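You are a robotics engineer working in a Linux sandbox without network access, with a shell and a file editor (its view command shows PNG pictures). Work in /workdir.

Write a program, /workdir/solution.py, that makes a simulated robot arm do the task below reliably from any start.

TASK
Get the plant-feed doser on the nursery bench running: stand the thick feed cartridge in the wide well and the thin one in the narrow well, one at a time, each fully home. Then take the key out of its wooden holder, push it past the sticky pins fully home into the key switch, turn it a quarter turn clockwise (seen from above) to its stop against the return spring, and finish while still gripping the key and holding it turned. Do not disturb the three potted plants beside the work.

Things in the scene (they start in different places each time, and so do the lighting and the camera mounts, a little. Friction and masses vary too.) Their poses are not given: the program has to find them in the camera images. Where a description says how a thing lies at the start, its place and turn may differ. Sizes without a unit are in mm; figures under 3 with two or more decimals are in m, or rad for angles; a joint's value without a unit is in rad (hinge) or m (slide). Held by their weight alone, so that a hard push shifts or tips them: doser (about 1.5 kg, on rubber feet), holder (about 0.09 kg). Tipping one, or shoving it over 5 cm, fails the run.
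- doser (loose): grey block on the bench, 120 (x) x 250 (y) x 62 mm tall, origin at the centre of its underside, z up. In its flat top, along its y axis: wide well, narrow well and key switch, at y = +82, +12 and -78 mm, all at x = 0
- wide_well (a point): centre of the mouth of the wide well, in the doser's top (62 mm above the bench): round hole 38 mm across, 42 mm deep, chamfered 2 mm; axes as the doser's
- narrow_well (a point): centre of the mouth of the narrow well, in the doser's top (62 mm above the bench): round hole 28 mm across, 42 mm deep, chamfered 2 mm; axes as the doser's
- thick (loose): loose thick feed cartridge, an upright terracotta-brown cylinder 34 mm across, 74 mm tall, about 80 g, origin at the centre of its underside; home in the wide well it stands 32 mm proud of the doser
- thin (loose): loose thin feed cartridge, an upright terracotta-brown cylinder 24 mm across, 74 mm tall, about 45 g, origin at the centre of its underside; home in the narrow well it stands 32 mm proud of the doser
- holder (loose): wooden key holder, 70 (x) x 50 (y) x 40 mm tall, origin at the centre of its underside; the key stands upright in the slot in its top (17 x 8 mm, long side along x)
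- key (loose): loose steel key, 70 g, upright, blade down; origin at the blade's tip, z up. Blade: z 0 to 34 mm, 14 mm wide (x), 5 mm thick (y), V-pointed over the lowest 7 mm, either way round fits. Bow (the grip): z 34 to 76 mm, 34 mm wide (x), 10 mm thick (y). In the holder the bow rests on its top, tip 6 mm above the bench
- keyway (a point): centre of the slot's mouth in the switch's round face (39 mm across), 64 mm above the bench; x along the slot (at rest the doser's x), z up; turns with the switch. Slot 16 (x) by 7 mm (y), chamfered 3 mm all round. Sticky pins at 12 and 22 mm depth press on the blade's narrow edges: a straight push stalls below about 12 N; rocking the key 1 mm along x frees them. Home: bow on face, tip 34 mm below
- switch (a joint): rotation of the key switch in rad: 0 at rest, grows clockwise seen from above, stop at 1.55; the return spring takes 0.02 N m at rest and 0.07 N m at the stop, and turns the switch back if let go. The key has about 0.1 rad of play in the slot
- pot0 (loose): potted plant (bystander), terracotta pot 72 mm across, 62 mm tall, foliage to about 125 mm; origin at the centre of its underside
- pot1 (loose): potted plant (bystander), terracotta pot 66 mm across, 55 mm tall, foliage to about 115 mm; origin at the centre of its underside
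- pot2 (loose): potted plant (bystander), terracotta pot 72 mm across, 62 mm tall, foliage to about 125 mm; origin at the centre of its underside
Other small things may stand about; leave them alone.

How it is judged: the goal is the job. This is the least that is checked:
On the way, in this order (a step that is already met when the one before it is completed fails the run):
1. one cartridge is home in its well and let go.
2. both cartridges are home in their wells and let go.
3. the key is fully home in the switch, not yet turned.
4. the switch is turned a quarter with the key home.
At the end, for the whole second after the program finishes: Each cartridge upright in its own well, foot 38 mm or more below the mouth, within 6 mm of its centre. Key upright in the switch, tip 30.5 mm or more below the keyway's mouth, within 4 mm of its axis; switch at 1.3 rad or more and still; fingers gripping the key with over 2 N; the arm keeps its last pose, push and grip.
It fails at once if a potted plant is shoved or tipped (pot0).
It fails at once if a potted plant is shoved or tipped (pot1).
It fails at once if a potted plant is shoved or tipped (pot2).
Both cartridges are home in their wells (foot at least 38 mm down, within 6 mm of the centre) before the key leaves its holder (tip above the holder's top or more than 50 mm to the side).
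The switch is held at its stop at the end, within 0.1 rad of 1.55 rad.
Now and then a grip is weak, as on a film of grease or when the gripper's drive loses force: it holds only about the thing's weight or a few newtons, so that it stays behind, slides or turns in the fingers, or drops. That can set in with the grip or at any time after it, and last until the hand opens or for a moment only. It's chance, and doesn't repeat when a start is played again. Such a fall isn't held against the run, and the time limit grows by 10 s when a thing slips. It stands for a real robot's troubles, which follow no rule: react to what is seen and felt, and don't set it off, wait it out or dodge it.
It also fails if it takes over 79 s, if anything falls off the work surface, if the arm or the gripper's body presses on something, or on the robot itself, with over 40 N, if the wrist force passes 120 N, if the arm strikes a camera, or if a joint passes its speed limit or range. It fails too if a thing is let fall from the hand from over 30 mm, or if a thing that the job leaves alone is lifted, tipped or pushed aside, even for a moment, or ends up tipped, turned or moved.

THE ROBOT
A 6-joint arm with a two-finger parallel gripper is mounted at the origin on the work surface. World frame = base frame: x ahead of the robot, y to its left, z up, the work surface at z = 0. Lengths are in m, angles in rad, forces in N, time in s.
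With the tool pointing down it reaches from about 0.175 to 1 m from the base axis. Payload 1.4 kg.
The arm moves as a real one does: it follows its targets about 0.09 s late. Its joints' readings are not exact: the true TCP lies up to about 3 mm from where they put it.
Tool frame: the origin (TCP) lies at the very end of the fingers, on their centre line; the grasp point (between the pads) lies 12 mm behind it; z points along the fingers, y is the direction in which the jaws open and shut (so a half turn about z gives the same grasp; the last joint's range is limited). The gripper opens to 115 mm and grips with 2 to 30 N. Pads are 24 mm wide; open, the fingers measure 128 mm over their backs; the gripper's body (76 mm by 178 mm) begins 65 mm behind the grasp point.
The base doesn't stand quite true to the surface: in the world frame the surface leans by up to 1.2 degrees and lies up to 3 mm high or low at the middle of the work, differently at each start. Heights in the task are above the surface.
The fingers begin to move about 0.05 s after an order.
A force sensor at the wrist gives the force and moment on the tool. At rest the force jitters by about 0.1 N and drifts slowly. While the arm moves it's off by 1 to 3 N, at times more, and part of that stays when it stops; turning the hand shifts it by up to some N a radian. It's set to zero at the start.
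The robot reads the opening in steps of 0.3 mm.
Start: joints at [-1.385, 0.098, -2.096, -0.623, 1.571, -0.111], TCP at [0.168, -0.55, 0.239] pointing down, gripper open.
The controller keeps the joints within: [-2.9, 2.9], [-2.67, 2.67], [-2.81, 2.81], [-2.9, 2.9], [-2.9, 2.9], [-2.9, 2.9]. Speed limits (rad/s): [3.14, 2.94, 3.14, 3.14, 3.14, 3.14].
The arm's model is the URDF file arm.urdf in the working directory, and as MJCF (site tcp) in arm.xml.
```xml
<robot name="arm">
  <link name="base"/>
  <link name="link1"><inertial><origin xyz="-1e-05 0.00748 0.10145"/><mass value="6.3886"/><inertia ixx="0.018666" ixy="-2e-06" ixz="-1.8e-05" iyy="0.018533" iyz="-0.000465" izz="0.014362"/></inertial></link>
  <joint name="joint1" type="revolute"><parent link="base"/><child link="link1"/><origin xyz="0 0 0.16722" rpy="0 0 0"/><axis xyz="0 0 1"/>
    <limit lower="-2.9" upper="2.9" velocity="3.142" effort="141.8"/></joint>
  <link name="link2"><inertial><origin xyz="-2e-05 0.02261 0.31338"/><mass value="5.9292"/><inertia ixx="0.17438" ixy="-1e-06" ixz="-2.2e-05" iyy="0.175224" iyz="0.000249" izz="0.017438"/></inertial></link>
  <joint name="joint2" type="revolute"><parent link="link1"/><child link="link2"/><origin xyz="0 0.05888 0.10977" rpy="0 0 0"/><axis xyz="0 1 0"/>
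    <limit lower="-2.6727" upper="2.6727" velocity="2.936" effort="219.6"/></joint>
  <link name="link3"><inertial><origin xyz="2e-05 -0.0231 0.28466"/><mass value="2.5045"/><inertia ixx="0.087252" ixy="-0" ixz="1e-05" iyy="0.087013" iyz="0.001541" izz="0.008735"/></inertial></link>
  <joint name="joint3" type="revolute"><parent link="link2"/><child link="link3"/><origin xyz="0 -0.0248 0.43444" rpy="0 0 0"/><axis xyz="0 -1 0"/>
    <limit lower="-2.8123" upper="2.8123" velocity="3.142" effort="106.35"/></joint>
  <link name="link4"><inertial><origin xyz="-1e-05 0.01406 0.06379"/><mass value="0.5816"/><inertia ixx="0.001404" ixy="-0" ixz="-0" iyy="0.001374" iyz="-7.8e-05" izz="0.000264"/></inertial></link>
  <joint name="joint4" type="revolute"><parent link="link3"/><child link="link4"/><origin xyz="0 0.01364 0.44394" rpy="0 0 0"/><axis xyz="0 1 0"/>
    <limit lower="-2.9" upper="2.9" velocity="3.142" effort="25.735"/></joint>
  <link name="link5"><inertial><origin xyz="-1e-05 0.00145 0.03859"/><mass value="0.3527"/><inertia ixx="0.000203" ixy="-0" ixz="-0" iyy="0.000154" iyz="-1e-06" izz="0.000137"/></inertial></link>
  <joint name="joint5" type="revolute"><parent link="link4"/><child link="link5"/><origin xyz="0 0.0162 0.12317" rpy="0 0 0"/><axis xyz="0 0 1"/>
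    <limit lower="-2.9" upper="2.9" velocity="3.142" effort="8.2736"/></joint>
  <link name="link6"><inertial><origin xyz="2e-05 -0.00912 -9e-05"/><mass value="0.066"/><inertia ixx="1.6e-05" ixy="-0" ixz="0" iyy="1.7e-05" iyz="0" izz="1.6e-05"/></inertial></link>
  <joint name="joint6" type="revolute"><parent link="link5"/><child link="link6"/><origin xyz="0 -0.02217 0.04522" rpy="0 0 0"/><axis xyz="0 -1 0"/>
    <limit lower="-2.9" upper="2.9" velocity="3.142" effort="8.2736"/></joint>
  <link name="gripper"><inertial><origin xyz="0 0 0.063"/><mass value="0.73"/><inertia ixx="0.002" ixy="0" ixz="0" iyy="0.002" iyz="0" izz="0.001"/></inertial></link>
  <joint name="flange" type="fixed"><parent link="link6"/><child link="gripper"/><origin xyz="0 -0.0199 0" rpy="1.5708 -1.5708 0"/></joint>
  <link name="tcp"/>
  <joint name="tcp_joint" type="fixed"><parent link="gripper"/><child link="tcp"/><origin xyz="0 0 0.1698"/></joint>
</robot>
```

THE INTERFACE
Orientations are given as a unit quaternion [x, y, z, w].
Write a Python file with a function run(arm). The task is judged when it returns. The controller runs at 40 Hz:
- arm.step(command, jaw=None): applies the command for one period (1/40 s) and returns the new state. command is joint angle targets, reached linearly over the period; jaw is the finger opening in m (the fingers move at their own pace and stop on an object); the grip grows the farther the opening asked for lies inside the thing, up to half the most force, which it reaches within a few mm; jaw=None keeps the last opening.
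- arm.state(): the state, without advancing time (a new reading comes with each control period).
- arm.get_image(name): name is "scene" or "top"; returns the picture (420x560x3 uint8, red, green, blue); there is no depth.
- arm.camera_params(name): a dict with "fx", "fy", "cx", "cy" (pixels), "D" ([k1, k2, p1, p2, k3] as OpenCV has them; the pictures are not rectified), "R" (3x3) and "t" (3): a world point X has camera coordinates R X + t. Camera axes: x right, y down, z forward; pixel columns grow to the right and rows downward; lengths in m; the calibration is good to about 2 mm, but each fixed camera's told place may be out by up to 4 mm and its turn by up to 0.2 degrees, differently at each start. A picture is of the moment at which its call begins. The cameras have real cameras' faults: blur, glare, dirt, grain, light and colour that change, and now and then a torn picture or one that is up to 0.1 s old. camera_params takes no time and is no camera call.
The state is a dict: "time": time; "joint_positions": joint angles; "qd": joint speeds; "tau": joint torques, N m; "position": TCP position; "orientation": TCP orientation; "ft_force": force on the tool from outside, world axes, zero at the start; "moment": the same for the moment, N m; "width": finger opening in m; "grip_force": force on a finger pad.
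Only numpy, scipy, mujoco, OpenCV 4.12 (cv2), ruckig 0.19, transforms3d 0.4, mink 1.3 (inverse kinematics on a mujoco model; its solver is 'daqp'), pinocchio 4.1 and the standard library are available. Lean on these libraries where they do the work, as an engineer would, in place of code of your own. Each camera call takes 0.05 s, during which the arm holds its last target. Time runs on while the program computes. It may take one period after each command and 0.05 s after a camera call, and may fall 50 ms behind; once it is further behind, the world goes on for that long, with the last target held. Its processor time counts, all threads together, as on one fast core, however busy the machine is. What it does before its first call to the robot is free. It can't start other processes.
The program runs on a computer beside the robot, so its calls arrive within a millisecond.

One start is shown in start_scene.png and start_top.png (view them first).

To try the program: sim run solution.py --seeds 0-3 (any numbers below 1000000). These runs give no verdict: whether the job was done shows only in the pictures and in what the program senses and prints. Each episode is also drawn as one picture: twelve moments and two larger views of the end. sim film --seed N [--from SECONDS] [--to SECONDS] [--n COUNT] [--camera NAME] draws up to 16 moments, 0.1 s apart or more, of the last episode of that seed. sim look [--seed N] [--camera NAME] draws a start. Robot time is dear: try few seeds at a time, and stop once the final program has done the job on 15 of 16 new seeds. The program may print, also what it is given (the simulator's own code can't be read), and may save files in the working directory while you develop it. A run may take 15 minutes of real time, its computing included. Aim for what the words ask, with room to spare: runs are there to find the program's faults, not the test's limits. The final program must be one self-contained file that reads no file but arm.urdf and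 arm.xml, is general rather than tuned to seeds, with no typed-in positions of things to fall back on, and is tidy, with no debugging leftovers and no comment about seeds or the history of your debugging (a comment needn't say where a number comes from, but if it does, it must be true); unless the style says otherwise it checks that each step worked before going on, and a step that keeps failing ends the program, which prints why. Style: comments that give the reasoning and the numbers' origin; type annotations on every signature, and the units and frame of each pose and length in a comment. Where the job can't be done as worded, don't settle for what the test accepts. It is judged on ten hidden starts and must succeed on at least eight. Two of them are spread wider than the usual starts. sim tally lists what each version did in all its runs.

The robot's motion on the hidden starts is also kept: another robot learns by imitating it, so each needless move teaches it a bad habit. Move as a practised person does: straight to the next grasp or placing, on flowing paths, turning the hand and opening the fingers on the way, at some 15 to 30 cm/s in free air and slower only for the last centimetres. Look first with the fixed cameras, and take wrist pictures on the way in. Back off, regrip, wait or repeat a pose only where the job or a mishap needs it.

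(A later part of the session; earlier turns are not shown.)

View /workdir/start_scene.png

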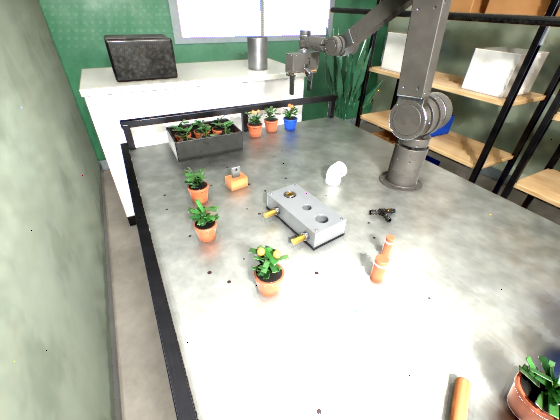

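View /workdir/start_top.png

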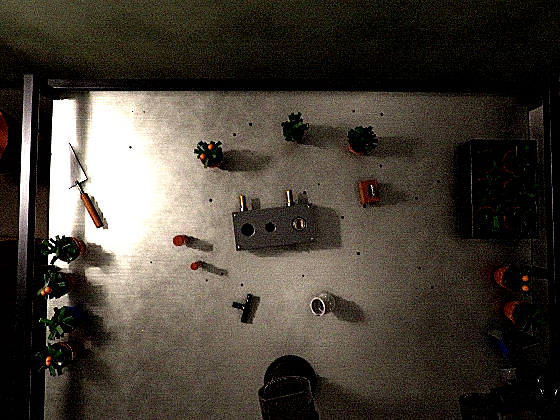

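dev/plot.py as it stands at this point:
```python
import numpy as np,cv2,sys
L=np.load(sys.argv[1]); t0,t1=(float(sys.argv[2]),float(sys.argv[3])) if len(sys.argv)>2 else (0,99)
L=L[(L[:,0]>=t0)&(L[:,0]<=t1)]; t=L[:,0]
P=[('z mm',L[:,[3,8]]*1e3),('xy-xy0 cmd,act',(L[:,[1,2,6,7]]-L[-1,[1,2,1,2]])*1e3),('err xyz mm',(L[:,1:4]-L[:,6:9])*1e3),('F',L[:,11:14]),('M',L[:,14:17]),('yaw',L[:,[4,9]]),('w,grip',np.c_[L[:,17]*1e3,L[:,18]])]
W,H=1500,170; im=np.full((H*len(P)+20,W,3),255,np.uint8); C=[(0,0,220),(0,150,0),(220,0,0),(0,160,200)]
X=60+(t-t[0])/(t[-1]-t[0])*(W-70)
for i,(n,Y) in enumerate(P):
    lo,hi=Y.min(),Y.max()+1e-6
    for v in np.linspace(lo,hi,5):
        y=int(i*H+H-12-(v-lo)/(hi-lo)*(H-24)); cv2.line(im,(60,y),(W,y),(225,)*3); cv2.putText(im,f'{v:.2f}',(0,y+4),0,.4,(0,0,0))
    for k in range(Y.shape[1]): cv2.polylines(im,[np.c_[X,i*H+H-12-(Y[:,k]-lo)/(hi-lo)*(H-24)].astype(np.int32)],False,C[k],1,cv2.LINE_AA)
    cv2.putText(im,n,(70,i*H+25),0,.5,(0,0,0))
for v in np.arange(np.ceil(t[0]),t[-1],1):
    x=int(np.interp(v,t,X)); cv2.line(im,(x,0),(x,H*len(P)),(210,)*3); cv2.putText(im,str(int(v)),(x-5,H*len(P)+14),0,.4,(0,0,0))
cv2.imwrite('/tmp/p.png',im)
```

```bash
cd /workdir; cat > solution.py <<'E'
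"""Load the plant-feed doser with its two cartridges, then insert its key and hold it turned.

The two fixed cameras give the bench plane and every pose in one joint edge fit. What is
left of the camera and arm errors (some mm, against 2 mm of play in a well) is taken out by
looking at the cartridge in the fingers, and in the end by the wrist force sensor.

Units: m, rad, s, N and N m; image lengths in pixels (px). Frames:
  bench  the robot's base frame, tilted and shifted slightly so that z = 0 is the bench top.
         Everything is in this frame unless a comment says otherwise.
  hand   origin at the TCP, z from the fingertips back to the wrist, y the way the jaws move.
  thing  origin under a thing's middle, axes as in the task. A thing that has fallen over
         has x running from its foot (or tip) to its top.
A hand pose is [x, y, z, yaw, lean]: the TCP's place, a turn about the bench's z, then one
about the hand's y. At lean 0 the fingers point straight down.
"""

from __future__ import annotations

import itertools
from collections import deque
from dataclasses import dataclass, replace
from typing import Any, Callable, Sequence

import cv2
import mink
import mujoco
import numpy as np
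import ruckig
from scipy.interpolate import BSpline
from scipy.ndimage import gaussian_filter1d
from scipy.spatial.transform import Rotation

Array = np.ndarray

# Sizes from the task (m), each in its thing's own frame.
DOSER_SIZE = (0.120, 0.250, 0.062)
DOSER_TOP = DOSER_SIZE[2]
WELL_Y = {"thick": 0.082, "thin": 0.012}
WELL_RADIUS = {"thick": 0.019, "thin": 0.014}
WELL_DEPTH = 0.042
SWITCH_Y = -0.078
SWITCH_TOP = 0.064
SWITCH_STOP = 1.55  # rad
HOLDER_SIZE = (0.070, 0.050, 0.040)
CARTRIDGE_RADIUS = {"thick": 0.017, "thin": 0.012}
CARTRIDGE_LENGTH = 0.074
BLADE_SIZE = (0.014, 0.005, 0.034)
BOW_SIZE = (0.034, 0.010, 0.042)
BLADE_LENGTH = BLADE_SIZE[2]
KEY_LENGTH = BLADE_LENGTH + BOW_SIZE[2]
PLANT_TOP = 0.125
PLANT_RADIUS = 0.050  # m, the foliage's spread in the top camera's pictures


class Mishap(Exception):
    """A step went wrong in a way that another try may mend."""


class Failure(Exception):
    """The job cannot go on."""


# ---------------------------------------------------------------------------- geometry


def rot_z(angle: float) -> Array:
    """Rotation matrix for `angle` (rad) about z."""
    c, s = np.cos(angle), np.sin(angle)
    return np.array([[c, -s, 0.0], [s, c, 0.0], [0.0, 0.0, 1.0]])


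def nearest_turn(angle: float, reference: float, period: float) -> float:
    """The equivalent of `angle`, modulo `period`, that is closest to `reference` (all rad)."""
    return reference + (angle - reference + period / 2) % period - period / 2


def circle(radius: float, z: float, count: int, y: float = 0.0) -> Array:
    """Points (m), anticlockwise, on a level circle about (0, y, z)."""
    a = np.arange(count) * 2 * np.pi / count
    return np.c_[radius * np.cos(a), y + radius * np.sin(a), np.full(count, z)]


def box(size: Sequence[float]) -> Array:
    """Corners (m) of a box standing on the origin: four below, anticlockwise, then four above."""
    foot = np.array([[1, 1, 0], [-1, 1, 0], [-1, -1, 0], [1, -1, 0]]) * np.array(size) / 2
    return np.vstack([foot, foot + [0, 0, size[2]]])


@dataclass(frozen=True)
class Thing:
    """Where something rests: its origin (m) and yaw (rad) in the bench frame."""

    name: str
    x: float
    y: float
    yaw: float = 0.0
    z: float = 0.0
    lying: bool = False

    @property
    def origin(self) -> Array:
        """The thing's origin (m, bench frame)."""
        return np.array([self.x, self.y, self.z])

    def place(self, points: Array | Sequence[float]) -> Array:
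        """Map points (m) from the thing's frame to the bench frame."""
        return np.asarray(points) @ rot_z(self.yaw).T + self.origin

    def moved(self, dx: float, dy: float, dyaw: float = 0.0) -> Thing:
        """The same thing, shifted (m) and turned (rad) in the bench frame."""
        return replace(self, x=self.x + dx, y=self.y + dy, yaw=self.yaw + dyaw)

    def parts(self) -> list[Array]:
        """The corners (m, thing frame) of the convex parts that a camera sees."""
        if self.name in CARTRIDGE_RADIUS:
            # Its coloured outline was measured to lie this far inside the nominal cylinder.
            radius = CARTRIDGE_RADIUS[self.name]
            ends = (0.0013, CARTRIDGE_LENGTH - 0.0004)
            body = np.vstack([circle(radius - 0.0007, z, 24) for z in ends])
            if self.lying:
                body = np.c_[body[:, 2] - CARTRIDGE_LENGTH / 2, body[:, 1], radius - body[:, 0]]
            return [body]
        if self.name == "key":
            parts = [box(BLADE_SIZE), box(BOW_SIZE) + [0, 0, BLADE_LENGTH]]
            if self.lying:
                parts = [p[:, [2, 0, 1]] + [-KEY_LENGTH / 2, 0, BOW_SIZE[1] / 2] for p in parts]
            return parts
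        return [box(DOSER_SIZE if self.name == "doser" else HOLDER_SIZE)]

    def skin(self) -> Array:
        """Points (m, bench frame) on the thing, close enough together to steer round."""
        if self.name == "plant":
            rings = [circle(PLANT_RADIUS, z, 16) for z in (0.06, 0.09, PLANT_TOP)]
            return self.place(np.vstack([*rings, circle(PLANT_RADIUS / 2, PLANT_TOP, 6)]))
        corners = np.vstack(self.parts())
        if self.name in CARTRIDGE_RADIUS:
            return self.place(corners[::3])
        low, high = corners.min(0), corners.max(0)
        xs, ys = (np.linspace(low[i], high[i], int((high[i] - low[i]) / 0.02) + 2) for i in (0, 1))
        return self.place([[x, y, high[2]] for x in xs for y in ys])


# ---------------------------------------------------------------------------- pictures

# The part of the bench that the arm works on is searched on this grid of (x, y) (m).
GRID_STEP = 0.003
GRID = np.stack(np.meshgrid(np.arange(0.18, 0.92, GRID_STEP), np.arange(-0.56, 0.56, GRID_STEP),
                            indexing="ij"), -1)


def sample(image: Array, pixels: Array) -> Array:
    """The image's values at a 2-D array of (column, row) positions (px)."""
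    return cv2.remap(image, pixels.astype(np.float32), None, cv2.INTER_LINEAR,
                     borderMode=cv2.BORDER_REPLICATE)


def blur(plan: Array, sigma: float) -> Array:
    """Smooth a map on GRID by `sigma` (m)."""
    return cv2.GaussianBlur(plan, (0, 0), sigma / GRID_STEP)


def peaks(plan: Array, count: int, spacing: float) -> Array:
    """The (x, y) (m) of the highest peaks of a map on GRID, each alone in a `spacing` square."""
    size = int(spacing / GRID_STEP) | 1
    i, j = np.nonzero(plan == cv2.dilate(plan, np.ones((size, size), np.uint8)))
    best = np.argsort(-plan[i, j])[:count]
    return GRID[i[best], j[best]]


@dataclass
class Camera:
    """A fixed camera: a point X (m) has camera coordinates R X + t.

    X is in the base frame as the robot reports it, and in the bench frame once calibrated.
    """

    name: str
    params: dict[str, Any]
    R: Array
    t: Array

    @property
    def eye(self) -> Array:
        """The camera's place (m)."""
        return -self.R.T @ self.t

    def project(self, points: Array) -> Array:
        """Pixels (column, row) of points (m), by OpenCV's lens model.

        cv2.projectPoints also works out a Jacobian, which is too slow for whole grids.
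        """
        p = points @ self.R.T + self.t
        x, y = p[..., 0] / p[..., 2], p[..., 1] / p[..., 2]
        k1, k2, p1, p2, k3 = self.params["D"]
        r2 = x * x + y * y
        gain = 1 + r2 * (k1 + r2 * (k2 + r2 * k3))
        u = x * gain + 2 * p1 * x * y + p2 * (r2 + 2 * x * x)
        v = y * gain + p1 * (r2 + 2 * y * y) + 2 * p2 * x * y
        return np.stack([self.params["fx"] * u + self.params["cx"],
                         self.params["fy"] * v + self.params["cy"]], -1)

    def plan(self, image: Array, z: float) -> Array:
        """The image as a map on GRID, true for whatever is at height `z` (m)."""
        return sample(image, self.project(np.dstack([GRID, np.full(GRID.shape[:2], z)])))


class Picture:
    """A few frames of one camera, merged, white-balanced and split into the cues used here."""

    def __init__(self, arm: Any, camera: Camera, frames: int) -> None:
        self.camera = camera
        stack = np.array([arm.get_image(camera.name) for _ in range(frames)])
        # Leaving out each pixel's extremes discards a torn or stale frame; the mean cuts grain.
        rgb = (stack.sum(0, dtype=np.float32) - stack.max(0) - stack.min(0)) / (frames - 2)
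        # The bench is grey, so its colour is the light's. Clipping keeps glare white.
        spots = np.dstack([GRID[::6, ::6], np.zeros(GRID[::6, ::6].shape[:2])])
        bench = sample(rgb, camera.project(spots)).reshape(-1, 3)
        bench = bench[(bench.max(1) < 245) & (bench.min(1) > 15)]
        cast = np.median(bench / bench.mean(1, keepdims=True), 0) if len(bench) > 20 else np.ones(3)
        r, g, b = cv2.split(np.minimum(rgb / cast, 255 / cast.max()).astype(np.float32))
        self.grey = (r + g + b) / 3
        self.log = cv2.GaussianBlur(np.log(self.grey + 10), (0, 0), 0.7)
        self.chroma = r - (g + b) / 2  # blind to shadows on grey, so good for outlines
        level = cv2.GaussianBlur(self.grey, (0, 0), 0.8) + 15
        self.red = cv2.GaussianBlur(self.chroma, (0, 0), 0.8) / level
        self.green = cv2.GaussianBlur(g - (r + b) / 2, (0, 0), 0.8) / level

    def change_since(self, earlier: Picture) -> Array:
        """How much each pixel's brightness has changed, apart from broad changes of light."""
        change = self.log - earlier.log
        broad = cv2.medianBlur(cv2.resize(change, None, fx=1 / 8, fy=1 / 8), 5)
        return np.abs(change - cv2.resize(broad, change.shape[::-1]))


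# ---------------------------------------------------------------------------- finding things


def find_doser(top: Picture) -> tuple[float, Thing]:
    """Score and rough pose of the best match to two dark wells and a busy switch on a plain lid.

    The doser's outline is not used here, as it can be as grey as the bench.
    """
    wide = np.vstack([circle(r, DOSER_TOP, 8, WELL_Y["thick"]) for r in (0.006, 0.014)])
    narrow = np.vstack([circle(r, DOSER_TOP, 8, WELL_Y["thin"]) for r in (0.004, 0.009)])
    switch = np.vstack([circle(r, DOSER_TOP, 8, SWITCH_Y) for r in (0.002, 0.008, 0.014, 0.021)])
    lid = np.vstack([circle(0.029, DOSER_TOP, 16, WELL_Y["thick"]),
                     circle(0.024, DOSER_TOP, 16, WELL_Y["thin"]),
                     circle(0.032, DOSER_TOP, 16, SWITCH_Y),
                     [[x, y, DOSER_TOP] for x in (-0.045, 0.045) for y in np.linspace(-0.1, 0.1, 9)]])
    trend = np.c_[np.ones(len(lid)), lid[:, :2], lid[:, 1] ** 2]  # glare shades the lid smoothly
    detrend = np.eye(len(lid)) - trend @ np.linalg.pinv(trend)
    about_wide_well = np.vstack([wide, narrow, switch, lid]) - [0, WELL_Y["thick"], 0]
    yaws = np.radians(np.arange(-180, 180, 2))
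    turned = np.array([about_wide_well @ rot_z(yaw).T for yaw in yaws])

    plan = top.camera.plan(top.log, DOSER_TOP)
    found = []
    for spot in peaks(blur(plan, 0.022) - blur(plan, 0.011), 25, 0.04):
        seen = sample(top.log, top.camera.project(turned + [*spot, 0]))
        in_wide, in_narrow, on_switch, on_lid = np.split(seen, [16, 32, 64], 1)
        darkness = np.minimum(on_lid[:, :16].mean(1) - in_wide.mean(1),
                              on_lid[:, 16:32].mean(1) - in_narrow.mean(1))
        score = np.sqrt(np.maximum(darkness, 0) * on_switch.std(1)) / ((on_lid @ detrend).std(1) + 0.03)
        yaw = yaws[score.argmax()]
        found.append((score.max(), Thing("doser", *(spot - rot_z(yaw)[:2, 1] * WELL_Y["thick"]), yaw)))
    return max(found, key=lambda match: match[0])


def find_plants(top: Picture, scene: Picture) -> list[Thing]:
    """The three places with green above terracotta from the side and a dark crown from above."""
    leaves = blur(scene.camera.plan(scene.green, 0.09), 0.015)
    pot = blur(scene.camera.plan(scene.red, 0.025), 0.015)
    above = top.camera.plan(top.log, 0.08)
    crown = blur(above, 0.06) - blur(above, 0.018) + 2 * blur(top.camera.plan(top.green, 0.09), 0.018)
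    score = np.maximum(leaves, 0) * np.sqrt(np.maximum(pot, 0.02)) * np.maximum(crown, 0.02)
    return [Thing("plant", *spot) for spot in peaks(score, 3, 0.12)]


def match_silhouette(cues: Sequence[tuple[Camera, Array]], guess: Thing) -> tuple[float, Thing]:
    """Slide a thing up to 24 mm to where its silhouette best fits each camera's cue image.

    The score is the correlation, averaged over the cameras.
    """
    shifts = np.stack(np.meshgrid(*[np.arange(-8, 9) * 0.003] * 2, [0.0]), -1).reshape(-1, 3)
    parts = [guess.place(part) for part in guess.parts()]
    for part in parts:
        if guess.z > 0:  # whatever is sunk in the doser is hidden
            part[:, 2] = np.maximum(part[:, 2], DOSER_TOP)
    middle = np.vstack(parts).mean(0)
    score = np.zeros(len(shifts))
    for camera, image in cues:
        slides = camera.project(middle + shifts) - camera.project(middle)
        reach = int(np.abs(slides).max()) + 2
        outlines = [camera.project(part) for part in parts]
        low = np.floor(np.vstack(outlines).min(0)) - 4
        size = (np.ceil(np.vstack(outlines).max(0)) + 5 - low).astype(int)
        mask = np.zeros(size[::-1] * 4, np.float32)  # drawn 4 times too large, for soft edges
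        for outline in outlines:
            cv2.fillConvexPoly(mask, cv2.convexHull(np.round((outline - low) * 4 + 1.5).astype(np.int32)), 1)
        mask = cv2.GaussianBlur(cv2.resize(mask, size, interpolation=cv2.INTER_AREA), (0, 0), 0.8)
        patch = cv2.getRectSubPix(image, size + 2 * reach, low + (size - 1) / 2)
        fit = cv2.matchTemplate(patch, mask, cv2.TM_CCOEFF_NORMED)
        fit = (fit + cv2.dilate(fit, None)) / 2  # the cameras may disagree by a pixel
        score += sample(fit, (slides + reach)[None])[0] / len(cues)
    return score.max(), guess.moved(*shifts[score.argmax(), :2])


def apart(a: Thing, b: Thing) -> bool:
    """Whether two finds are far enough apart to be two things."""
    radius = {**CARTRIDGE_RADIUS, "holder": HOLDER_SIZE[1] / 2, "plant": 0.033}
    return np.hypot(a.x - b.x, a.y - b.y) > radius[a.name] + radius[b.name]


def find_loose_parts(top: Picture, scene: Picture, plants: list[Thing]) -> tuple[float, list[Thing]]:
    """The lowest score, and rough poses, of the two cartridges and the holder, all reddish."""
    above, side = (np.maximum(blur(plan, 0.009) - np.median(plan), 0) for plan in
                   (top.camera.plan(top.red, 0.055), scene.camera.plan(scene.red, 0.03)))
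    # The side view may be blocked by a plant, so it can strengthen a spot but not veto it.
    spots = peaks(blur(above * (side + 0.05), 0.004), 12, 0.05)
    cues = [(top.camera, top.red), (scene.camera, scene.red)]
    shortlists = []
    for name, yaws in (("thick", [0]), ("thin", [0]), ("holder", range(-90, 90, 12))):
        matches = [max((match_silhouette(cues, Thing(name, *spot, np.radians(yaw))) for yaw in yaws),
                       key=lambda match: match[0]) for spot in spots]
        matches = [match for match in matches if all(apart(match[1], plant) for plant in plants)]
        shortlists.append(sorted(matches, key=lambda match: -match[0])[:5])
    trios = [trio for trio in itertools.product(*shortlists)
             if all(apart(a[1], b[1]) for a, b in itertools.combinations(trio, 2))]
    if not trios:
        return 0.0, []
    scores, things = zip(*max(trios, key=lambda trio: sum(match[0] for match in trio)))
    return min(scores), list(things)


# ---------------------------------------------------------------------------- sub-pixel fitting


@dataclass
class Contour:
    """Points about 2 px apart on a thing's edges, as one picture should show them."""

    image: Array
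    points: Array  # m, thing frame
    tangents: Array  # unit vectors, thing frame
    signed: Array  # True where the image is known to be brighter on the tangent's right
    project: Callable[[Array, Array], Array]  # (fit parameters, points) -> px
    accuracy: float = 0.12  # px, how far the contour as a whole is trusted

    def only(self, keep: Array) -> Contour:
        """The contour without the points where `keep` is False."""
        return replace(self, points=self.points[keep], tangents=self.tangents[keep], signed=self.signed[keep])

    def measure(self, x: Array, reach: float) -> tuple[Array, Array, Array]:
        """The image edge within `reach` (px) of each point: its place (px), normal and weight."""
        pixels = self.project(x, self.points)
        along = self.project(x, self.points + 1e-4 * self.tangents) - pixels
        along /= np.linalg.norm(along, axis=1, keepdims=True)
        normals = np.c_[-along[:, 1], along[:, 0]]
        s = np.arange(-reach - 1, reach + 1.01, 1 / 8)
        lines = pixels[:, None] + s[:, None] * normals[:, None]
        profile = np.mean([sample(self.image, lines + k * along[:, None]) for k in (-1, 0, 1)], 0)
        slope, s = 8 * gaussian_filter1d(profile, 4.0, order=1)[:, 7:-7], s[8:-8]
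        slope = np.where(self.signed[:, None], slope, np.abs(slope))
        inner = slope[:, 1:-1]
        ridge = np.where((inner >= slope[:, :-2]) & (inner > slope[:, 2:]), np.maximum(inner, 0), 0)
        best = (ridge * np.exp(-0.5 * (s / reach) ** 2)).argmax(1)
        strength = ridge[np.arange(len(best)), best]
        # Edges fainter than 5 grey levels a pixel may be grain, even if there are no better ones.
        weights = np.minimum(strength / max(np.percentile(strength, 70), 5.0), 1.0)
        return pixels + s[best, None] * normals, normals, weights


def trace(camera: Camera, thing: Thing, starts: Array, ends: Array) -> tuple[Array, Array, Array]:
    """Cut segments (m, thing frame) into pieces of 2 px: their middles, tangents and segments."""
    lengths = np.linalg.norm(camera.project(thing.place(ends)) - camera.project(thing.place(starts)), axis=1)
    counts = np.maximum(np.round(lengths / 2).astype(int), 1)
    segment = np.repeat(np.arange(len(counts)), counts)
    fraction = np.concatenate([(np.arange(n) + 0.5) / n for n in counts])
    span = (ends - starts)[segment]
    return starts[segment] + fraction[:, None] * span, span / np.linalg.norm(span, axis=1)[:, None], segment


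def red_contour(picture: Picture, thing: Thing, project: Callable[[Array, Array], Array]) -> Contour:
    """The outline of a cartridge or of the holder, which are redder than what is around them."""
    corners = thing.parts()[0]
    pixels = picture.camera.project(thing.place(corners)).astype(np.float32)
    hull = cv2.convexHull(pixels, clockwise=False, returnPoints=False)[:, 0]
    points, tangents, _ = trace(picture.camera, thing, corners[hull], corners[np.roll(hull, -1)])
    return Contour(picture.chroma, points, tangents, np.ones(len(points), bool), project)


def doser_contour(picture: Picture, doser: Thing, project: Callable[[Array, Array], Array]) -> Contour:
    """The rims of the wells and those edges of the lid that hide their side from the camera.

    Where the side shows, the lid's edge is faint or has a second edge close by.
    """
    lid = box(DOSER_SIZE)[4:]
    following = np.roll(lid, -1, 0)
    sight = (picture.camera.eye - doser.origin) @ rot_z(doser.yaw) - lid
    clean = (np.cross(following - lid, [0, 0, 1]) * sight).sum(1) < 0.002
    # A well's edge shows near the outside of its 2 mm chamfer.
    rims = [circle(WELL_RADIUS[name] + 0.0017, DOSER_TOP, 20, y) for name, y in WELL_Y.items()]
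    starts = np.vstack([lid[clean], *rims])
    ends = np.vstack([following[clean], *(np.roll(rim, -1, 0) for rim in rims)])
    points, tangents, segment = trace(picture.camera, doser, starts, ends)
    shade = 16 * np.sqrt(picture.grey + 8)  # evens out contrast between light and shadow
    return Contour(shade, points, tangents, segment >= clean.sum(), project, accuracy=0.08)


def fit_contours(contours_at: Callable[[Array], list[Contour]], sigma: Array) -> Array:
    """The parameters that lay the contours on the image edges, given priors of 0 +- `sigma`.

    Edges are searched anew, ever closer to the model, before each Gauss-Newton step.
    """
    x = np.zeros(len(sigma))
    for reach in (3.5, 3.0, 2.0, 2.0, 1.5, 1.5):
        rows, misses = [np.diag(1 / sigma)], [-x / sigma]
        for contour in contours_at(x):
            if not len(contour.points):
                continue
            seen, normals, weights = contour.measure(x, reach)
            trials = np.array([contour.project(x + dx, contour.points)
                               for dx in np.vstack([np.zeros(len(x)), 1e-6 * np.eye(len(x))])])
            miss = ((seen - trials[0]) * normals).sum(1)
            jacobian = ((trials[1:] - trials[0]) * normals).sum(2).T / 1e-6
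            # Outliers fade. Errors along a contour are alike, so more points don't add trust.
            weights = weights / np.hypot(1, miss / (0.4 * reach)) / (contour.accuracy * np.sqrt(len(miss) / 2))
            rows.append(jacobian * weights[:, None])
            misses.append(miss * weights)
        x = x + np.linalg.lstsq(np.vstack(rows), np.concatenate(misses), rcond=None)[0]
    return x


def calibrate(pictures: Sequence[Picture], things: list[Thing]) -> tuple[Array, Array, list[Thing]]:
    """Fit the bench plane, both cameras' errors and the things' poses together.

    Returns the bench frame's rotation and origin (m) in the base frame, and the things in the
    bench frame, to which it also converts the pictures' cameras. The doser must come first.
    """
    pivot = things[0].origin
    # Spreads (m, rad) to suit the task's bounds: the bench's height and lean, each camera's place
    # and turn. The things' poses are left free, but a standing cartridge has no yaw to fit.
    sigma = np.concatenate([[0.002, 0.009, 0.009], *[[0.002] * 3 + [0.0017] * 3] * 2,
                            *([0.02, 0.02, 1e-4 if t.name in CARTRIDGE_RADIUS else 0.3] for t in things)])

    def bench_frame(x: Array) -> tuple[Array, Array]:
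        tilt = cv2.Rodrigues(np.array([x[1], x[2], 0.0]))[0]
        return tilt, pivot - tilt @ pivot + [0, 0, x[0]]

    def camera_at(x: Array, k: int) -> Camera:
        told, (tilt, origin) = pictures[k].camera, bench_frame(x)
        shift, turn = x[3 + 6 * k:9 + 6 * k].reshape(2, 3)
        R = told.R @ cv2.Rodrigues(turn)[0]
        return replace(told, R=R @ tilt, t=R @ (origin - told.eye - shift))

    def thing_at(x: Array, i: int) -> Thing:
        return things[i].moved(*x[15 + 3 * i:18 + 3 * i])

    def contour(x: Array, k: int, i: int) -> Contour:
        outline = doser_contour if i == 0 else red_contour
        return outline(pictures[k], thing_at(x, i), lambda y, p: camera_at(y, k).project(thing_at(y, i).place(p)))

    best = fit_contours(lambda x: [contour(x, k, i) for k in (0, 1) for i in range(len(things))], sigma)
    for k, picture in enumerate(pictures):
        picture.camera = camera_at(best, k)
    return *bench_frame(best), [thing_at(best, i) for i in range(len(things))]


def refine(pictures: Sequence[Picture], thing: Thing) -> Thing:
    """Sharpen the rough pose of a cartridge, with cameras that are already calibrated."""

    def contour(x: Array, picture: Picture) -> Contour:
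        return red_contour(picture, thing.moved(*x), lambda y, p: picture.camera.project(thing.moved(*y).place(p)))

    sigma = np.array([0.01, 0.01, 0.2 if thing.lying else 1e-4])
    return thing.moved(*fit_contours(lambda x: [contour(x, picture) for picture in pictures], sigma))


def locate_foot(picture: Picture, cartridge: Thing, sigma: Sequence[float], hand: Array) -> Array:
    """Where an upright cartridge's foot is (m, bench frame), from its lowest 35 mm.

    `cartridge` is the expected pose and `sigma` (m) the doubt along its three axes. What the
    hand, at pose `hand`, hides from the camera is left out.
    """
    contour = red_contour(picture, cartridge, lambda x, p: picture.camera.project(cartridge.place(p + x)))
    points = cartridge.place(contour.points)
    sight_lines = points + np.linspace(0, 0.35, 36)[:, None, None] * (picture.camera.eye - points)
    gap = gaps(hand[None], hand_boxes(0.034), sight_lines.reshape(-1, 3)).reshape(36, -1).min(0)
    contour = contour.only((contour.points[:, 2] < 0.035) & (gap > 0.004))
    return cartridge.place(fit_contours(lambda x: [contour], np.array(sigma)))


# ---------------------------------------------------------------------------- paths

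DT = 1 / 40  # s, the control period
UP = np.array([0.0, 0.0, 1.0, 0.0, 0.0])  # 1 m upward, as a change of hand pose
CRUISE = 0.28  # m/s
CLEARANCE = 0.020  # m, kept from everything on the way


def hand_boxes(opening: float) -> list[Array]:
    """Low and high corners (m, hand frame) of the fingers, the body and the bracket on its side."""
    half = opening / 2 + 0.012
    return [np.array([[-0.012, -half, 0.0], [0.012, half, 0.077]]),
            np.array([[-0.038, -0.089, 0.077], [0.038, 0.089, 0.250]]),
            np.array([[-0.085, -0.030, 0.090], [0.0, 0.030, 0.170]])]


def gaps(poses: Array, boxes: list[Array], points: Array) -> Array:
    """For each hand pose, the distance (m) from each point (m, bench frame) to the hand's boxes."""
    local = (points - poses[:, None, :3]) @ Rotation.from_euler("ZY", poses[:, 3:]).as_matrix()
    return np.min([np.linalg.norm(local - np.clip(local, *corners), axis=2) for corners in boxes], 0)


def arch(start: Array, goal: Array, rise: float, sink: float, boxes: list[Array], obstacles: Array) -> Array:
    """Hand poses along the lowest smooth arch from `start` to `goal` that clears the obstacles.

    It leaves straight up for `rise` and arrives straight down for `sink` (m).
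    """
    first, last = start + rise * UP, goal + sink * UP
    # Where the ends themselves are tight, the arch need only not get tighter.
    needed = np.minimum(CLEARANCE, 0.9 * gaps(np.array([first, last]), boxes, obstacles).min(0))
    heights = (0.025, 0.04, 0.06, 0.08, 0.11, 0.15, 0.20)
    for out, back in sorted(itertools.product(heights if rise else (0.0, *heights), heights), key=sum):
        a, b = first + out * UP, last + back * UP
        bend = (b - a) * min(1 / 3, 0.09 / (np.linalg.norm((b - a)[:3]) + 1e-9))
        spline = BSpline([0, 0, 0, 0, 1, 2, 3, 3, 3, 3], np.array([first, a, a + bend, b - bend, b, last]), 3)
        curve = spline(np.linspace(0, 3, 121))
        if (gaps(curve[::3], boxes, obstacles) >= needed).all():
            return np.vstack([np.linspace(start, first, 10), curve, np.linspace(last, goal, 10)])
    raise Failure("there is no clear path for the hand")


def pace(path: Array, top_speed: float, end_speed: float) -> Array:
    """One hand pose per control period along `path`, from rest to rest.

    The speed (m/s) is held down in bends and eases to `end_speed` before the stop.
    """
    steps = np.diff(path, axis=0)
    lengths = np.linalg.norm(steps * [1, 1, 1, 0.2, 0.3], axis=1)  # turns count at these levers (m)
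    moving = lengths > 1e-7
    if moving.sum() < 2:
        return path[-1:]
    path, steps, lengths = path[np.r_[True, moving]], steps[moving], lengths[moving]
    s = np.cumsum(lengths) - lengths / 2
    curvature = np.linalg.norm(np.gradient(steps[:, :3] / lengths[:, None], s, axis=0), axis=1)
    limit = np.minimum(top_speed, np.sqrt(1.2 / (curvature + 1e-6)))  # 1.2 m/s^2 sideways
    limit[-1] = end_speed
    speed = np.sqrt((limit ** 2 + 2 * 0.5 * np.abs(s[:, None] - s)).min(1))  # 0.5 m/s^2 along
    clock = np.r_[0, np.cumsum(lengths / speed)]
    # Ruckig runs that clock from rest up to real time and back to rest, with limited jerk.
    request, law = ruckig.InputParameter(1), ruckig.Trajectory(1)
    request.current_position, request.target_position = [0.0], [clock[-1]]
    request.max_velocity, request.max_acceleration, request.max_jerk = [1.0], [4.0], [40.0]
    ruckig.Ruckig(1).calculate(request, law)
    ticks = [law.at_time(t)[0][0] for t in np.linspace(0, law.duration, int(law.duration / DT) + 2)[1:]]
    return np.array([np.interp(ticks, clock, column) for column in path.T]).T


# ---------------------------------------------------------------------------- the hand

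SENSOR_HEIGHT = 0.1698  # m above the TCP: the moment is taken about the flange
FIRM_GRIP = 12.0  # N; a sound grip reads 15 N
TOUCH = 2.5  # N, clear of the force sensor's wander in slow motion
BUMP = 12.0  # N, clear of its errors in fast motion
STIFFNESS = 9000.0  # N/m, the arm's, measured pressing down
# Speed per unit of force (m/s per N). With the arm's 0.09 s lag these are stable for its
# measured stiffness: about 3 N/mm sideways and 9 N/mm downward.
GIVE_SIDEWAYS = 0.0025
GIVE_DOWNWARD = 0.0008


@dataclass(frozen=True)
class Load:
    """What the fingers hold: its width between them and its foot's place (m, hand frame)."""

    width: float
    foot: Array


class Hand:
    """Moves the gripper in the bench frame and reports what it feels."""

    def __init__(self, arm: Any, model: mujoco.MjModel, tilt: Array, origin: Array) -> None:
        """`tilt` and `origin` (m) are the bench frame's pose in the base frame."""
        self.arm, self.tilt, self.origin = arm, tilt, origin
        self.joints = mink.Configuration(model, np.array(arm.state()["joint_positions"]))
        self.task = mink.FrameTask("tcp", "site", position_cost=1.0, orientation_cost=0.3)
        self.limits = [mink.ConfigurationLimit(model), mink.VelocityLimit(
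            model, {model.joint(i).name: 1.2 for i in range(model.njnt)})]  # rad/s, per IK pass
        self.wrenches: deque[Array] = deque(maxlen=6)  # force (N) and moment (N m), bench axes
        self.load: Load | None = None
        self.target = np.zeros(5)
        self.read(arm.state())
        self.target, self.jaw = self.pose.copy(), self.width

    def read(self, state: dict[str, Any]) -> None:
        """Take in the robot's state: hand pose, finger opening (m), pad force and wrench."""
        frame = self.tilt.T @ Rotation.from_quat(state["orientation"]).as_matrix() @ np.diag([1, -1, -1])
        yaw, lean, _ = Rotation.from_matrix(frame).as_euler("ZYX")
        position = self.tilt.T @ (state["position"] - self.origin)
        self.pose = np.r_[position, nearest_turn(yaw, self.target[3], 2 * np.pi), lean]
        self.width, self.pad_force = state["width"], state["grip_force"]
        self.wrenches.append(np.r_[self.tilt.T @ state["ft_force"], self.tilt.T @ state["moment"]])

    def wrench(self, periods: int) -> Array:
        """The wrist's force (N) and moment (N m), bench axes, averaged over the last periods."""
        return np.mean(list(self.wrenches)[-periods:], 0)

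    def step(self, target: Array) -> None:
        """Command a hand pose for one control period."""
        self.target = np.array(target)
        tool = self.tilt @ Rotation.from_euler("ZY", target[3:]).as_matrix() @ np.diag([1, -1, -1])
        self.task.set_target(mink.SE3.from_rotation_and_translation(
            mink.SO3.from_matrix(tool), self.tilt @ target[:3] + self.origin))
        for _ in range(2):
            self.joints.integrate_inplace(
                mink.solve_ik(self.joints, [self.task], DT, "daqp", damping=1e-8, limits=self.limits), DT)
        self.read(self.arm.step(self.joints.q, self.jaw))

    def hold(self, duration: float) -> None:
        """Keep the last target for `duration` (s)."""
        for _ in range(round(duration / DT)):
            self.step(self.target)

    def lost_load(self) -> bool:
        """Whether the fingers have closed through the place of what they held."""
        if self.load is not None and self.width < self.load.width - 0.003:
            self.load = None
            return True
        return False

    def follow(self, poses: Array) -> None:
        """Run through hand poses, one per period, stopping if the load goes or the hand bumps."""
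        tare = self.wrench(3)
        for i, pose in enumerate(poses):
            self.step(pose)
            if self.lost_load():
                for k in i + np.cumsum(np.linspace(1, 0, 8)):  # brake along the path
                    self.step(np.array([np.interp(k, range(len(poses)), column) for column in poses.T]))
                raise Mishap("it slipped out of the fingers")
            # The first 0.3 s may still be easing off an earlier contact.
            if i * DT < 0.3:
                tare = self.wrench(3)
            elif np.linalg.norm((self.wrench(2) - tare)[:3]) > BUMP:
                self.step(np.r_[self.pose[:3], self.target[3:]])
                self.hold(0.2)
                raise Mishap("the hand bumped into something")

    def boxes(self) -> list[Array]:
        """Boxes (m, hand frame) round the hand and its load."""
        boxes = hand_boxes(max(self.jaw, self.load.width if self.load else 0.0))
        if self.load:
            ends = np.array([self.load.foot, [0.0, 0.0, 0.0]])
            boxes.append(np.array([ends.min(0) - [0.017, 0.017, 0], ends.max(0) + 0.017]))
        return boxes

    def travel(self, goal: Array, rise: float, sink: float, obstacles: Array) -> None:
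        """Go to the hand pose `goal` on an arch (see `arch`), slowing for the last centimetres."""
        self.follow(pace(arch(self.target, goal, rise, sink, self.boxes(), obstacles), CRUISE, 0.05))

    def shift(self, goal: Array, speed: float) -> None:
        """Go straight to the nearby hand pose `goal` at up to `speed` (m/s)."""
        self.follow(pace(np.linspace(self.target, goal, 20), speed, speed))

    def grip(self) -> float:
        """Close the fingers until they press or meet; returns their opening (m)."""
        self.jaw = 0.0
        for _ in range(round(1.0 / DT)):
            before = self.width
            self.step(self.target)
            if self.width < 0.003 or (self.pad_force > 2.0 and before - self.width < 0.0005):
                break
        return self.width

    def release(self, opening: float) -> None:
        """Open the fingers to `opening` (m), and return once they are off what they held."""
        clear = min(self.width + 0.005, opening - 0.001)
        self.load, self.jaw = None, opening
        for _ in range(round(0.5 / DT)):
            self.step(self.target)
            if self.width > clear:
                break

    def press(self, floor: float, speed: Callable[[float], float], push: Callable[[float], float],
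              patience: float, rock: Callable[[float], bool] = lambda z: False) -> Array:
        """Feel the way down, giving way sideways; returns the wrench (N, N m) met at the end.

        `speed` (m/s), `push` (N) and whether to `rock` along the hand's x when held up are
        functions of the TCP's height (m). It ends on a firm stop, after being resisted for
        `patience` (s), or with the TCP at `floor` (m).
        """
        tare, goal = self.wrench(4), self.target.copy()
        heights: deque[float] = deque(maxlen=5)
        resisted = rocked = 0.0  # s
        for _ in range(round(8.0 / DT)):
            force, z = (self.wrench(1) - tare)[:3], self.pose[2]
            heights.append(z)
            stalled = len(heights) == 5 and heights[0] - z < 0.0004
            if (stalled and force[2] > 0.8 * push(z)) or resisted > patience or z < floor:
                break
            rate = speed(goal[2])
            if force[2] > TOUCH:
                if not resisted:  # the target has run on ahead of the lagging arm
                    goal[2] = max(goal[2], z - 0.0007 - push(z) / STIFFNESS)
                resisted += DT
                rate = np.clip(GIVE_DOWNWARD * (1.15 * push(z) - force[2]), -rate, rate)
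            else:
                resisted = 0.0
            goal[2] = max(goal[2] - rate * DT, floor - 0.004)
            goal[:2] += GIVE_SIDEWAYS * DT * (force[:2] - np.clip(force[:2], -0.7, 0.7))
            # A swing of 1.5 mm at 2 Hz gives the key about 1 mm; a half swing is always finished.
            swinging = 1e-6 < rocked % 0.25 < 0.25 - 1e-6
            rocked += DT * (swinging or (rock(z) and force[2] > 2 * TOUCH))
            sway = 0.0015 * np.sin(4 * np.pi * rocked) * rot_z(goal[3])[:, 0]
            self.step(goal + np.r_[sway, 0, 0])
            if self.lost_load():
                raise Mishap("it slipped out of the fingers")
        return self.wrench(3) - tare


# ---------------------------------------------------------------------------- the job

TRIES = 4
# The TCP's height (m) above a held cartridge's foot and a held key's tip. The fingers then
# cover 22 and 28 mm and stay 10 and 14 mm clear of the doser, and the gripper's body stays
# above the foliage.
CARTRIDGE_GRASP = 0.052
KEY_GRASP = BLADE_LENGTH + 0.014
# Finger openings (m) for the approach, 12 mm or more clear on each side. Each is also wide
# enough to let go of the thing before it, so the fingers open only once between two things.
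OPENING = {"thick": 0.058, "thin": 0.048, "key": 0.038}
HOVER = 0.010  # m above a mouth, where feeling takes over; heights are good to about 3 mm
# A fallen thing is taken and stood up with the hand at these leans (rad), a quarter turn
# apart. Leaning further to take it could bring the wrist down on the bench.
TAKE_LEAN, STAND_LEAN = np.radians(-20), np.radians(70)


class Job:
    """The task, step by step, with what is known of the bench."""

    def __init__(self, arm: Any, model: mujoco.MjModel) -> None:
        """Survey the bench while the arm is still out of the cameras' way."""
        self.arm = arm
        told = {name: arm.camera_params(name) for name in ("top", "scene")}
        cameras = [Camera(name, p, np.array(p["R"]), np.array(p["t"])) for name, p in told.items()]
        for _ in range(TRIES):
            self.top, self.scene = (Picture(arm, camera, 5) for camera in cameras)
            self.plants = find_plants(self.top, self.scene)
            doser_score, doser = find_doser(self.top)
            parts_score, parts = find_loose_parts(self.top, self.scene, self.plants)
            if doser_score > 2.5 and parts_score > 0.5:  # true finds usually score over 5 and 0.75
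                break
        else:
            raise Failure("the doser, a cartridge or the key holder is not to be seen")
        tilt, origin, things = calibrate((self.top, self.scene), [doser, *parts])
        self.things = {thing.name: thing for thing in things}
        # Feeling for a well's walls showed the fit to put the doser 0.9 mm too near the scene camera.
        away = (things[0].origin - self.scene.camera.eye)[:2]
        self.things["doser"] = things[0].moved(*(0.0009 * away / np.linalg.norm(away)))
        self.things["key"] = replace(self.things["holder"], name="key", z=HOLDER_SIZE[2] - BLADE_LENGTH)
        self.first_seen = dict(self.things)
        self.last_scene = self.scene  # the latest picture with the hand out of the way
        self.offset = np.zeros(3)  # m, where the cameras see the TCP less where the joints put it
        self.hand = Hand(arm, model, tilt, origin)

    # ---- what is known

    def on_doser(self, name: str, y: float, z: float) -> Thing:
        """A thing upright on the doser's centre line at `y`, its origin at height `z` (m)."""
        doser = self.things["doser"]
        return Thing(name, *doser.place([0, y, 0])[:2], doser.yaw, z)

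    def home(self, name: str) -> Thing:
        """A cartridge at the bottom of its well, or the key fully in the switch."""
        if name == "key":
            return self.on_doser(name, SWITCH_Y, SWITCH_TOP - BLADE_LENGTH)
        return self.on_doser(name, WELL_Y[name], DOSER_TOP - WELL_DEPTH)

    def obstacles(self, without: str = "") -> Array:
        """Points (m, bench frame) on everything but the thing named."""
        return np.vstack([t.skin() for t in [*self.plants, *self.things.values()] if t.name != without])

    def above(self, thing: Thing, height: float, yaw: float) -> Array:
        """The upright hand pose with the TCP `height` (m) above a thing's origin."""
        return np.r_[thing.origin - self.offset + [0, 0, height], yaw, 0.0]

    def room(self, pose: Array, opening: float, without: str) -> float:
        """The gap (m) between the hand at `pose`, open by `opening` (m), and other things."""
        return gaps(pose[None], hand_boxes(opening), self.obstacles(without)).min()

    def reach_for(self, name: str, pose: Array, opening: float) -> None:
        """Go to a grasp's hand pose, setting the fingers to `opening` (m) on the way."""
        self.hand.jaw = opening
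        if np.linalg.norm((pose - self.hand.target)[[0, 1, 3, 4]]) < 0.01:  # already over it
            self.hand.shift(pose, 0.15)
        else:
            rise = 0.025 if self.hand.target[2] < 0.15 else 0.0
            self.hand.travel(pose, rise, 0.025, self.obstacles())

    def grip(self, width: float, foot: Array) -> None:
        """Close on a thing `width` (m) across, with its foot at `foot` (m, hand frame)."""
        found = self.hand.grip()
        if abs(found - width) > 0.004:
            self.hand.release(max(found, width) + 0.02)
            raise Mishap(f"the fingers closed to {found * 1000:.0f} mm, not {width * 1000:.0f} mm")
        self.hand.load = Load(width, foot)

    def firm_up(self) -> None:
        """If the grip feels weak while the thing still rests on something, grip it afresh."""
        load = self.hand.load
        if self.hand.pad_force < FIRM_GRIP:
            print("The grip is weak: gripping again.")
            self.hand.release(load.width + 0.014)
            self.grip(load.width, load.foot)

    # ---- cartridges

    def take_cartridge(self, name: str) -> Array:
        """Grip an upright cartridge; returns its axis's offset from the TCP (m, bench frame)."""
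        hand, cartridge = self.hand, self.things[name]
        # Jaws along the doser's y measure the arm's error where the keyway has least room. They
        # turn from that only as far as the neighbours demand.
        poses = [self.above(cartridge, CARTRIDGE_GRASP, nearest_turn(self.things["doser"].yaw, 0, np.pi) + turn)
                 for turn in np.radians(sorted(range(-90, 91, 15), key=abs))]
        pose = max(poses, key=lambda p: min(self.room(p, OPENING[name], name), 0.015))
        cartridge = replace(cartridge, yaw=pose[3])
        before = locate_foot(self.last_scene, cartridge, (0.004, 0.004, 1e-5), pose)
        self.reach_for(name, pose, OPENING[name])
        self.grip(2 * CARTRIDGE_RADIUS[name], np.array([0, 0, -CARTRIDGE_GRASP]))

        # Closing slid the cartridge to the middle of the jaws. Two pictures by the same camera
        # show how far, whatever that camera's own errors.
        expected = cartridge.moved(*(before - cartridge.origin)[:2])
        after = locate_foot(Picture(self.arm, self.scene.camera, 3), expected, (0.0003, 0.003, 1e-5), hand.pose)
        hand.read(self.arm.state())
        self.firm_up()
        self.things[name] = cartridge.moved(*(after - before)[:2])
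        in_hand = (self.things[name].origin - hand.pose[:3]) * [1, 1, 0]
        jaws = rot_z(pose[3])[:, 1]
        self.offset += jaws * (jaws @ (in_hand - self.offset))
        return in_hand

    def seat_cartridge(self, name: str, in_hand: Array) -> bool:
        """Carry the held cartridge into its well and let go; returns whether it was felt home.

        `in_hand` (m, bench frame) is its axis's offset from the TCP.
        """
        hand, home = self.hand, self.home(name)
        mouth = DOSER_TOP + CARTRIDGE_GRASP  # m, the TCP's height with the foot at the mouth
        hand.travel(np.r_[(home.origin - in_hand)[:2], mouth + HOVER, hand.target[3], 0.0],
                    0.012, 0.010, self.obstacles(name))

        # The errors drift between bench and well, mostly along the pads: look once more. The
        # foot's height is left loose, as the arm is still settling.
        picture = Picture(self.arm, self.scene.camera, 3)
        hand.read(self.arm.state())
        expected = Thing(name, *(hand.pose[:3] + in_hand)[:2], hand.pose[3], hand.pose[2] - CARTRIDGE_GRASP)
        foot = locate_foot(picture, expected, (0.0016, 0.0007, 0.004), hand.pose)
        aim = hand.pose[:2] + (home.origin - foot)[:2]
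        for xy in np.linspace(hand.target[:2], aim, 5)[1:]:
            hand.step(np.r_[xy, (hand.target - 0.03 * DT * UP)[2:]])

        def speed(z: float) -> float:
            """Slow (m/s) through the mouth and onto the bottom, quicker in between."""
            return np.interp(mouth - z, [0.004, 0.012, 0.028, 0.038], [0.025, 0.07, 0.07, 0.018])

        for _ in range(6):
            met = hand.press(mouth - WELL_DEPTH - 0.006, speed, lambda z: 6.0, patience=0.5)
            depth = mouth - hand.pose[2]
            if depth > 0.012:
                break
            # It stands on the rim. With the contact at r from the sensor the moment is r x F, which
            # gives r's level part; the well lies the opposite way. The chamfer is too rough to slide on.
            lever = SENSOR_HEIGHT + CARTRIDGE_GRASP
            towards = np.array([met[4] + lever * met[0], lever * met[1] - met[3]])
            print(f"The {name} cartridge caught the rim: shifting it.")
            hand.shift(np.r_[hand.target[:2] + 0.0028 * towards / np.linalg.norm(towards),
                             hand.pose[2] + 0.0015, hand.target[3:]], 0.03)
            hand.hold(0.1)
        else:
            raise Mishap("it would not enter its well")

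        felt_home = depth > WELL_DEPTH - 0.005 and met[2] > TOUCH
        if felt_home:  # half of what touch corrected is put down to the doser's place
            self.things["doser"] = self.things["doser"].moved(*np.clip(hand.target[:2] - aim, -0.004, 0.004) / 2)
        hand.release(OPENING["thin" if name == "thick" else "key"])
        self.things[name] = self.home(name)
        return felt_home

    def load_cartridge(self, name: str) -> None:
        """Get one cartridge home in its well, mending mishaps on the way."""
        for _ in range(TRIES):
            try:
                if self.things[name].lying:
                    self.stand_cartridge(name)
                elif self.seat_cartridge(name, self.take_cartridge(name)):
                    return
            except Mishap as mishap:
                print(f"The {name} cartridge: {mishap}.")
                if self.hand.load:
                    self.put_back(name)
                elif self.stayed_behind(name):
                    continue
            if self.look_again(name):
                return
        raise Failure(f"the {name} cartridge is not home after {TRIES} tries")

    # ---- the key

    def take_key(self) -> None:
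        """Grip the upright key by the faces of its bow."""
        key = self.things["key"]
        yaw = nearest_turn(key.yaw, nearest_turn(self.things["doser"].yaw, 0, np.pi), np.pi)
        self.reach_for("key", self.above(key, KEY_GRASP, yaw), OPENING["key"])
        self.grip(BOW_SIZE[1], np.array([0, 0, -KEY_GRASP]))
        self.firm_up()

    def enter_keyway(self, mouth: float, floor: float, across: Array) -> Array:
        """Push the held key down into the slot, feeling for it; returns the wrench (N, N m) met.

        With the tip at the slot's mouth the TCP is at height `mouth`; it goes no lower than
        `floor` (m). `across` is the unit vector across the slot (bench frame).
        """
        hand = self.hand

        def speed(z: float) -> float:
            """Slow (m/s) through the mouth and onto the face."""
            return np.interp(mouth - z, [0.004, 0.008, 0.026, 0.032], [0.022, 0.035, 0.035, 0.02])

        def push(z: float) -> float:
            """Gentle (N) until the tip is in, then well over the 12 N that the pins can hold."""
            return 6.0 if mouth - z < 0.009 else 20.0

        # The V-point finds the slot lengthwise. Across it the chamfer catches 4 mm either way,
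        # and on the flat face beyond that nothing tells the side, so both are tried in turn.
        for side_step in (0.0035, -0.007, 0.0105, -0.014, None):
            met = hand.press(floor, speed, push, patience=3.0,
                             rock=lambda z: 0.009 < mouth - z < BLADE_LENGTH - 0.004 and not hand.target[4])
            if mouth - hand.pose[2] > 0.009:
                return met
            if side_step:
                print("The key missed the slot: shifting it.")
                hand.shift(np.r_[(hand.target[:3] + side_step * across)[:2], hand.pose[2] + 0.002,
                                 hand.target[3:]], 0.04)
                hand.hold(0.1)
        raise Mishap("it would not enter the keyway")

    def insert_key(self) -> None:
        """Push the held key fully home, first carrying it over if it is not in the switch yet."""
        hand, home = self.hand, self.home("key")
        mouth = SWITCH_TOP + KEY_GRASP  # m, the TCP's height with the tip at the mouth
        in_switch = np.hypot(*(self.things["key"].origin - home.origin)[:2]) < 0.005
        if not in_switch:
            goal = self.above(home, BLADE_LENGTH + KEY_GRASP + HOVER, nearest_turn(home.yaw, 0, np.pi))
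            hand.travel(goal, BLADE_LENGTH + 0.004, 0.010, self.obstacles("key"))
            hand.hold(0.1)
        met = self.enter_keyway(mouth, mouth - BLADE_LENGTH - 0.007, rot_z(home.yaw)[:, 1])
        # Nothing but the switch's face stops 15 N. The depth must agree too, unless the key was
        # gripped in the switch, at a depth that was not known.
        if met[2] < 15.0 or (mouth - hand.pose[2] < BLADE_LENGTH - 0.005 and not in_switch):
            self.leave_key_in_switch()
            raise Mishap("it was not felt to go home")

    def leave_key_in_switch(self) -> None:
        """Let go of the key, which stands in the slot somewhere between the first pin and home."""
        self.hand.release(self.hand.load.width + 0.02)
        home = self.home("key")
        # Gripped as if it stood 14 mm proud, the fingers get enough of the bow in either case.
        self.things["key"] = replace(home, z=home.z + 0.014)

    def turn_key(self) -> None:
        """Turn the key clockwise to the switch's stop, and check that it is held there."""
        hand = self.hand
        start, goal = hand.target[3], hand.target.copy()
        force_tare = hand.wrench(1)[2] - 20.0
        lever = SENSOR_HEIGHT + KEY_GRASP - BLADE_LENGTH / 2
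        rate = 0.0  # rad/s
        for _ in range(round(5.0 / DT)):
            wrench, turned = hand.wrench(2), start - goal[3]
            # The spring takes 0.07 N m at most, so twice that and more is the stop.
            if wrench[5] > 0.17 or turned > SWITCH_STOP + 0.5:
                break
            rate = min(rate + 5.0 * DT, np.interp(turned, [1.2, 1.6], [1.3, 0.4]))
            goal[3] -= rate * DT
            # The key is never quite on the hand's axis, so the hand must give way sideways. The
            # moment tells that force, since the force reading itself shifts as the hand turns.
            side = np.array([-wrench[4], wrench[3]]) / lever
            goal[:2] += 1.4 * GIVE_SIDEWAYS * DT * (side - np.clip(side, -0.5, 0.5))
            goal[2] += 0.5 * GIVE_DOWNWARD * DT * (wrench[2] - force_tare - 8.0)  # ease to 8 N
            hand.step(goal)
        hand.hold(0.3)
        turned, torque = start - hand.pose[3], hand.wrench(4)[5]
        if not (SWITCH_STOP - 0.05 < turned < SWITCH_STOP + 0.45 and torque > 0.12 and hand.pad_force > FIRM_GRIP):
            hand.shift(np.r_[hand.target[:3], start, 0.0], 0.2)  # bring the switch back gently
            self.leave_key_in_switch()
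            raise Mishap(f"it is not firmly at the stop ({turned:.2f} rad, {torque:.2f} N m)")
        print(f"Done: the key is held at the stop, turned {turned:.2f} rad with {torque:.2f} N m.")

    def switch_on(self) -> None:
        """Get the key home and turned, mending mishaps on the way."""
        for _ in range(TRIES + 1):
            try:
                if self.things["key"].lying:
                    self.stand_key()
                self.take_key()
                self.insert_key()
                self.turn_key()
                return
            except Mishap as mishap:
                print(f"The key: {mishap}.")
                if self.hand.load:
                    self.put_back("key")
                if not self.stayed_behind("key"):
                    self.look_again("key")
        raise Failure(f"the key is not home and turned after {TRIES + 1} tries")

    # ---- mending mishaps

    def stayed_behind(self, name: str) -> bool:
        """Whether the thing was left standing right under the hand, to be gripped again unseen."""
        thing, hand = self.things[name], self.hand
        lift = hand.pose[2] - thing.z - (KEY_GRASP if name == "key" else CARTRIDGE_GRASP)
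        over_it = np.hypot(*(hand.pose[:3] + self.offset - thing.origin)[:2]) < 0.012
        return over_it and not thing.lying and -0.03 < lift < 0.07 and not self.missed

    def put_back(self, name: str) -> None:
        """Set the held thing down where it was taken from, to start over with a fresh grip."""
        hand, thing = self.hand, self.things[name]
        height = -hand.load.foot[2]
        goal = self.above(thing, height + 0.04, nearest_turn(thing.yaw, hand.target[3], np.pi))
        hand.travel(goal, 0.03, 0.01, self.obstacles(name))
        hand.press(thing.z + height - 0.008, lambda z: 0.03, lambda z: 4.0, patience=0.3)
        hand.release(OPENING[name])

    def look_again(self, name: str) -> bool:
        """Draw the hand back out of the cameras' way and find the thing; returns if it is home."""
        raise Failure("no")


def run(arm: Any) -> None:
    """Do the job, or print why it cannot be done."""
    cv2.setNumThreads(1)
    model = mujoco.MjModel.from_xml_path("arm.xml")
    try:
        job = Job(arm, model)
        job.missed = False
        job.load_cartridge("thick")
        job.load_cartridge("thin")
        job.switch_on()
    except (Failure, Mishap) as reason:
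        print(f"Stopped: {reason}.")
E
cat > dev/tail.py <<'E'

# ---- dev logging
import pickle as _pk
_LOG=[]; _PICS=[]; _step=Hand.step; _run=run; _print=print; _ARM=[]
def print(*a): _print('[%.2f]'%_ARM[0].state()['time'],*a)
def _s(self,t):
    _step(self,t); _LOG.append(np.r_[self.arm.state()['time'],self.target,self.pose,self.wrench(1),self.width,self.pad_force,self.jaw])
    HOOK(self)
def HOOK(h): pass
Hand.step=_s
_press=Hand.press
def _p(self,*a,**k):
    t0=self.target.copy(); n=len(_LOG); r=_press(self,*a,**k); L=np.array(_LOG[n:])
    print('press z %.1f dxy'%(self.pose[2]*1e3),np.round((self.target-t0)[:2]*1e3,1),'F',np.round(r[:3],1),'maxlat %.1f maxFz %.1f'%(np.hypot(*(L[:,11:13]-L[0,11:13]).T).max(),L[:,13].max()) if len(L) else ''); return r
Hand.press=_p
class _A:
    def __init__(s,a): s.a=a
    def __getattr__(s,k): return getattr(s.a,k)
    def get_image(s,n):
        st=s.a.state(); im=s.a.get_image(n); _PICS.append((n,st,im)); return im
def run(arm):
    _ARM.append(arm)
    try: _run(_A(arm))
    finally:
        np.save('/workdir/data/log.npy',np.array(_LOG)); _pk.dump({'pics':_PICS,'cam':{n:arm.camera_params(n) for n in ('top','scene')}},open('/workdir/data/pics.pkl','wb'))
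E
cat > dev/go.sh <<'E'
#!/bin/bash
# usage: go.sh [hookfile.py] seeds...
cd /workdir; H=/dev/null; [[ $1 == *.py ]] && { H=$1; shift; }
cat solution.py dev/tail.py $H > dev/logged.py
for s in "$@"; do sim run dev/logged.py --seeds $s | grep -v -e printed: -e '^1 run' | sed 's/(forces smoothed.*limit)//'; mv data/log.npy data/log$s.npy; mv data/pics.pkl data/p$s.pkl; done
E
chmod +x dev/go.sh; dev/go.sh 3 9; python dev/plot.py data/log9.npy
```

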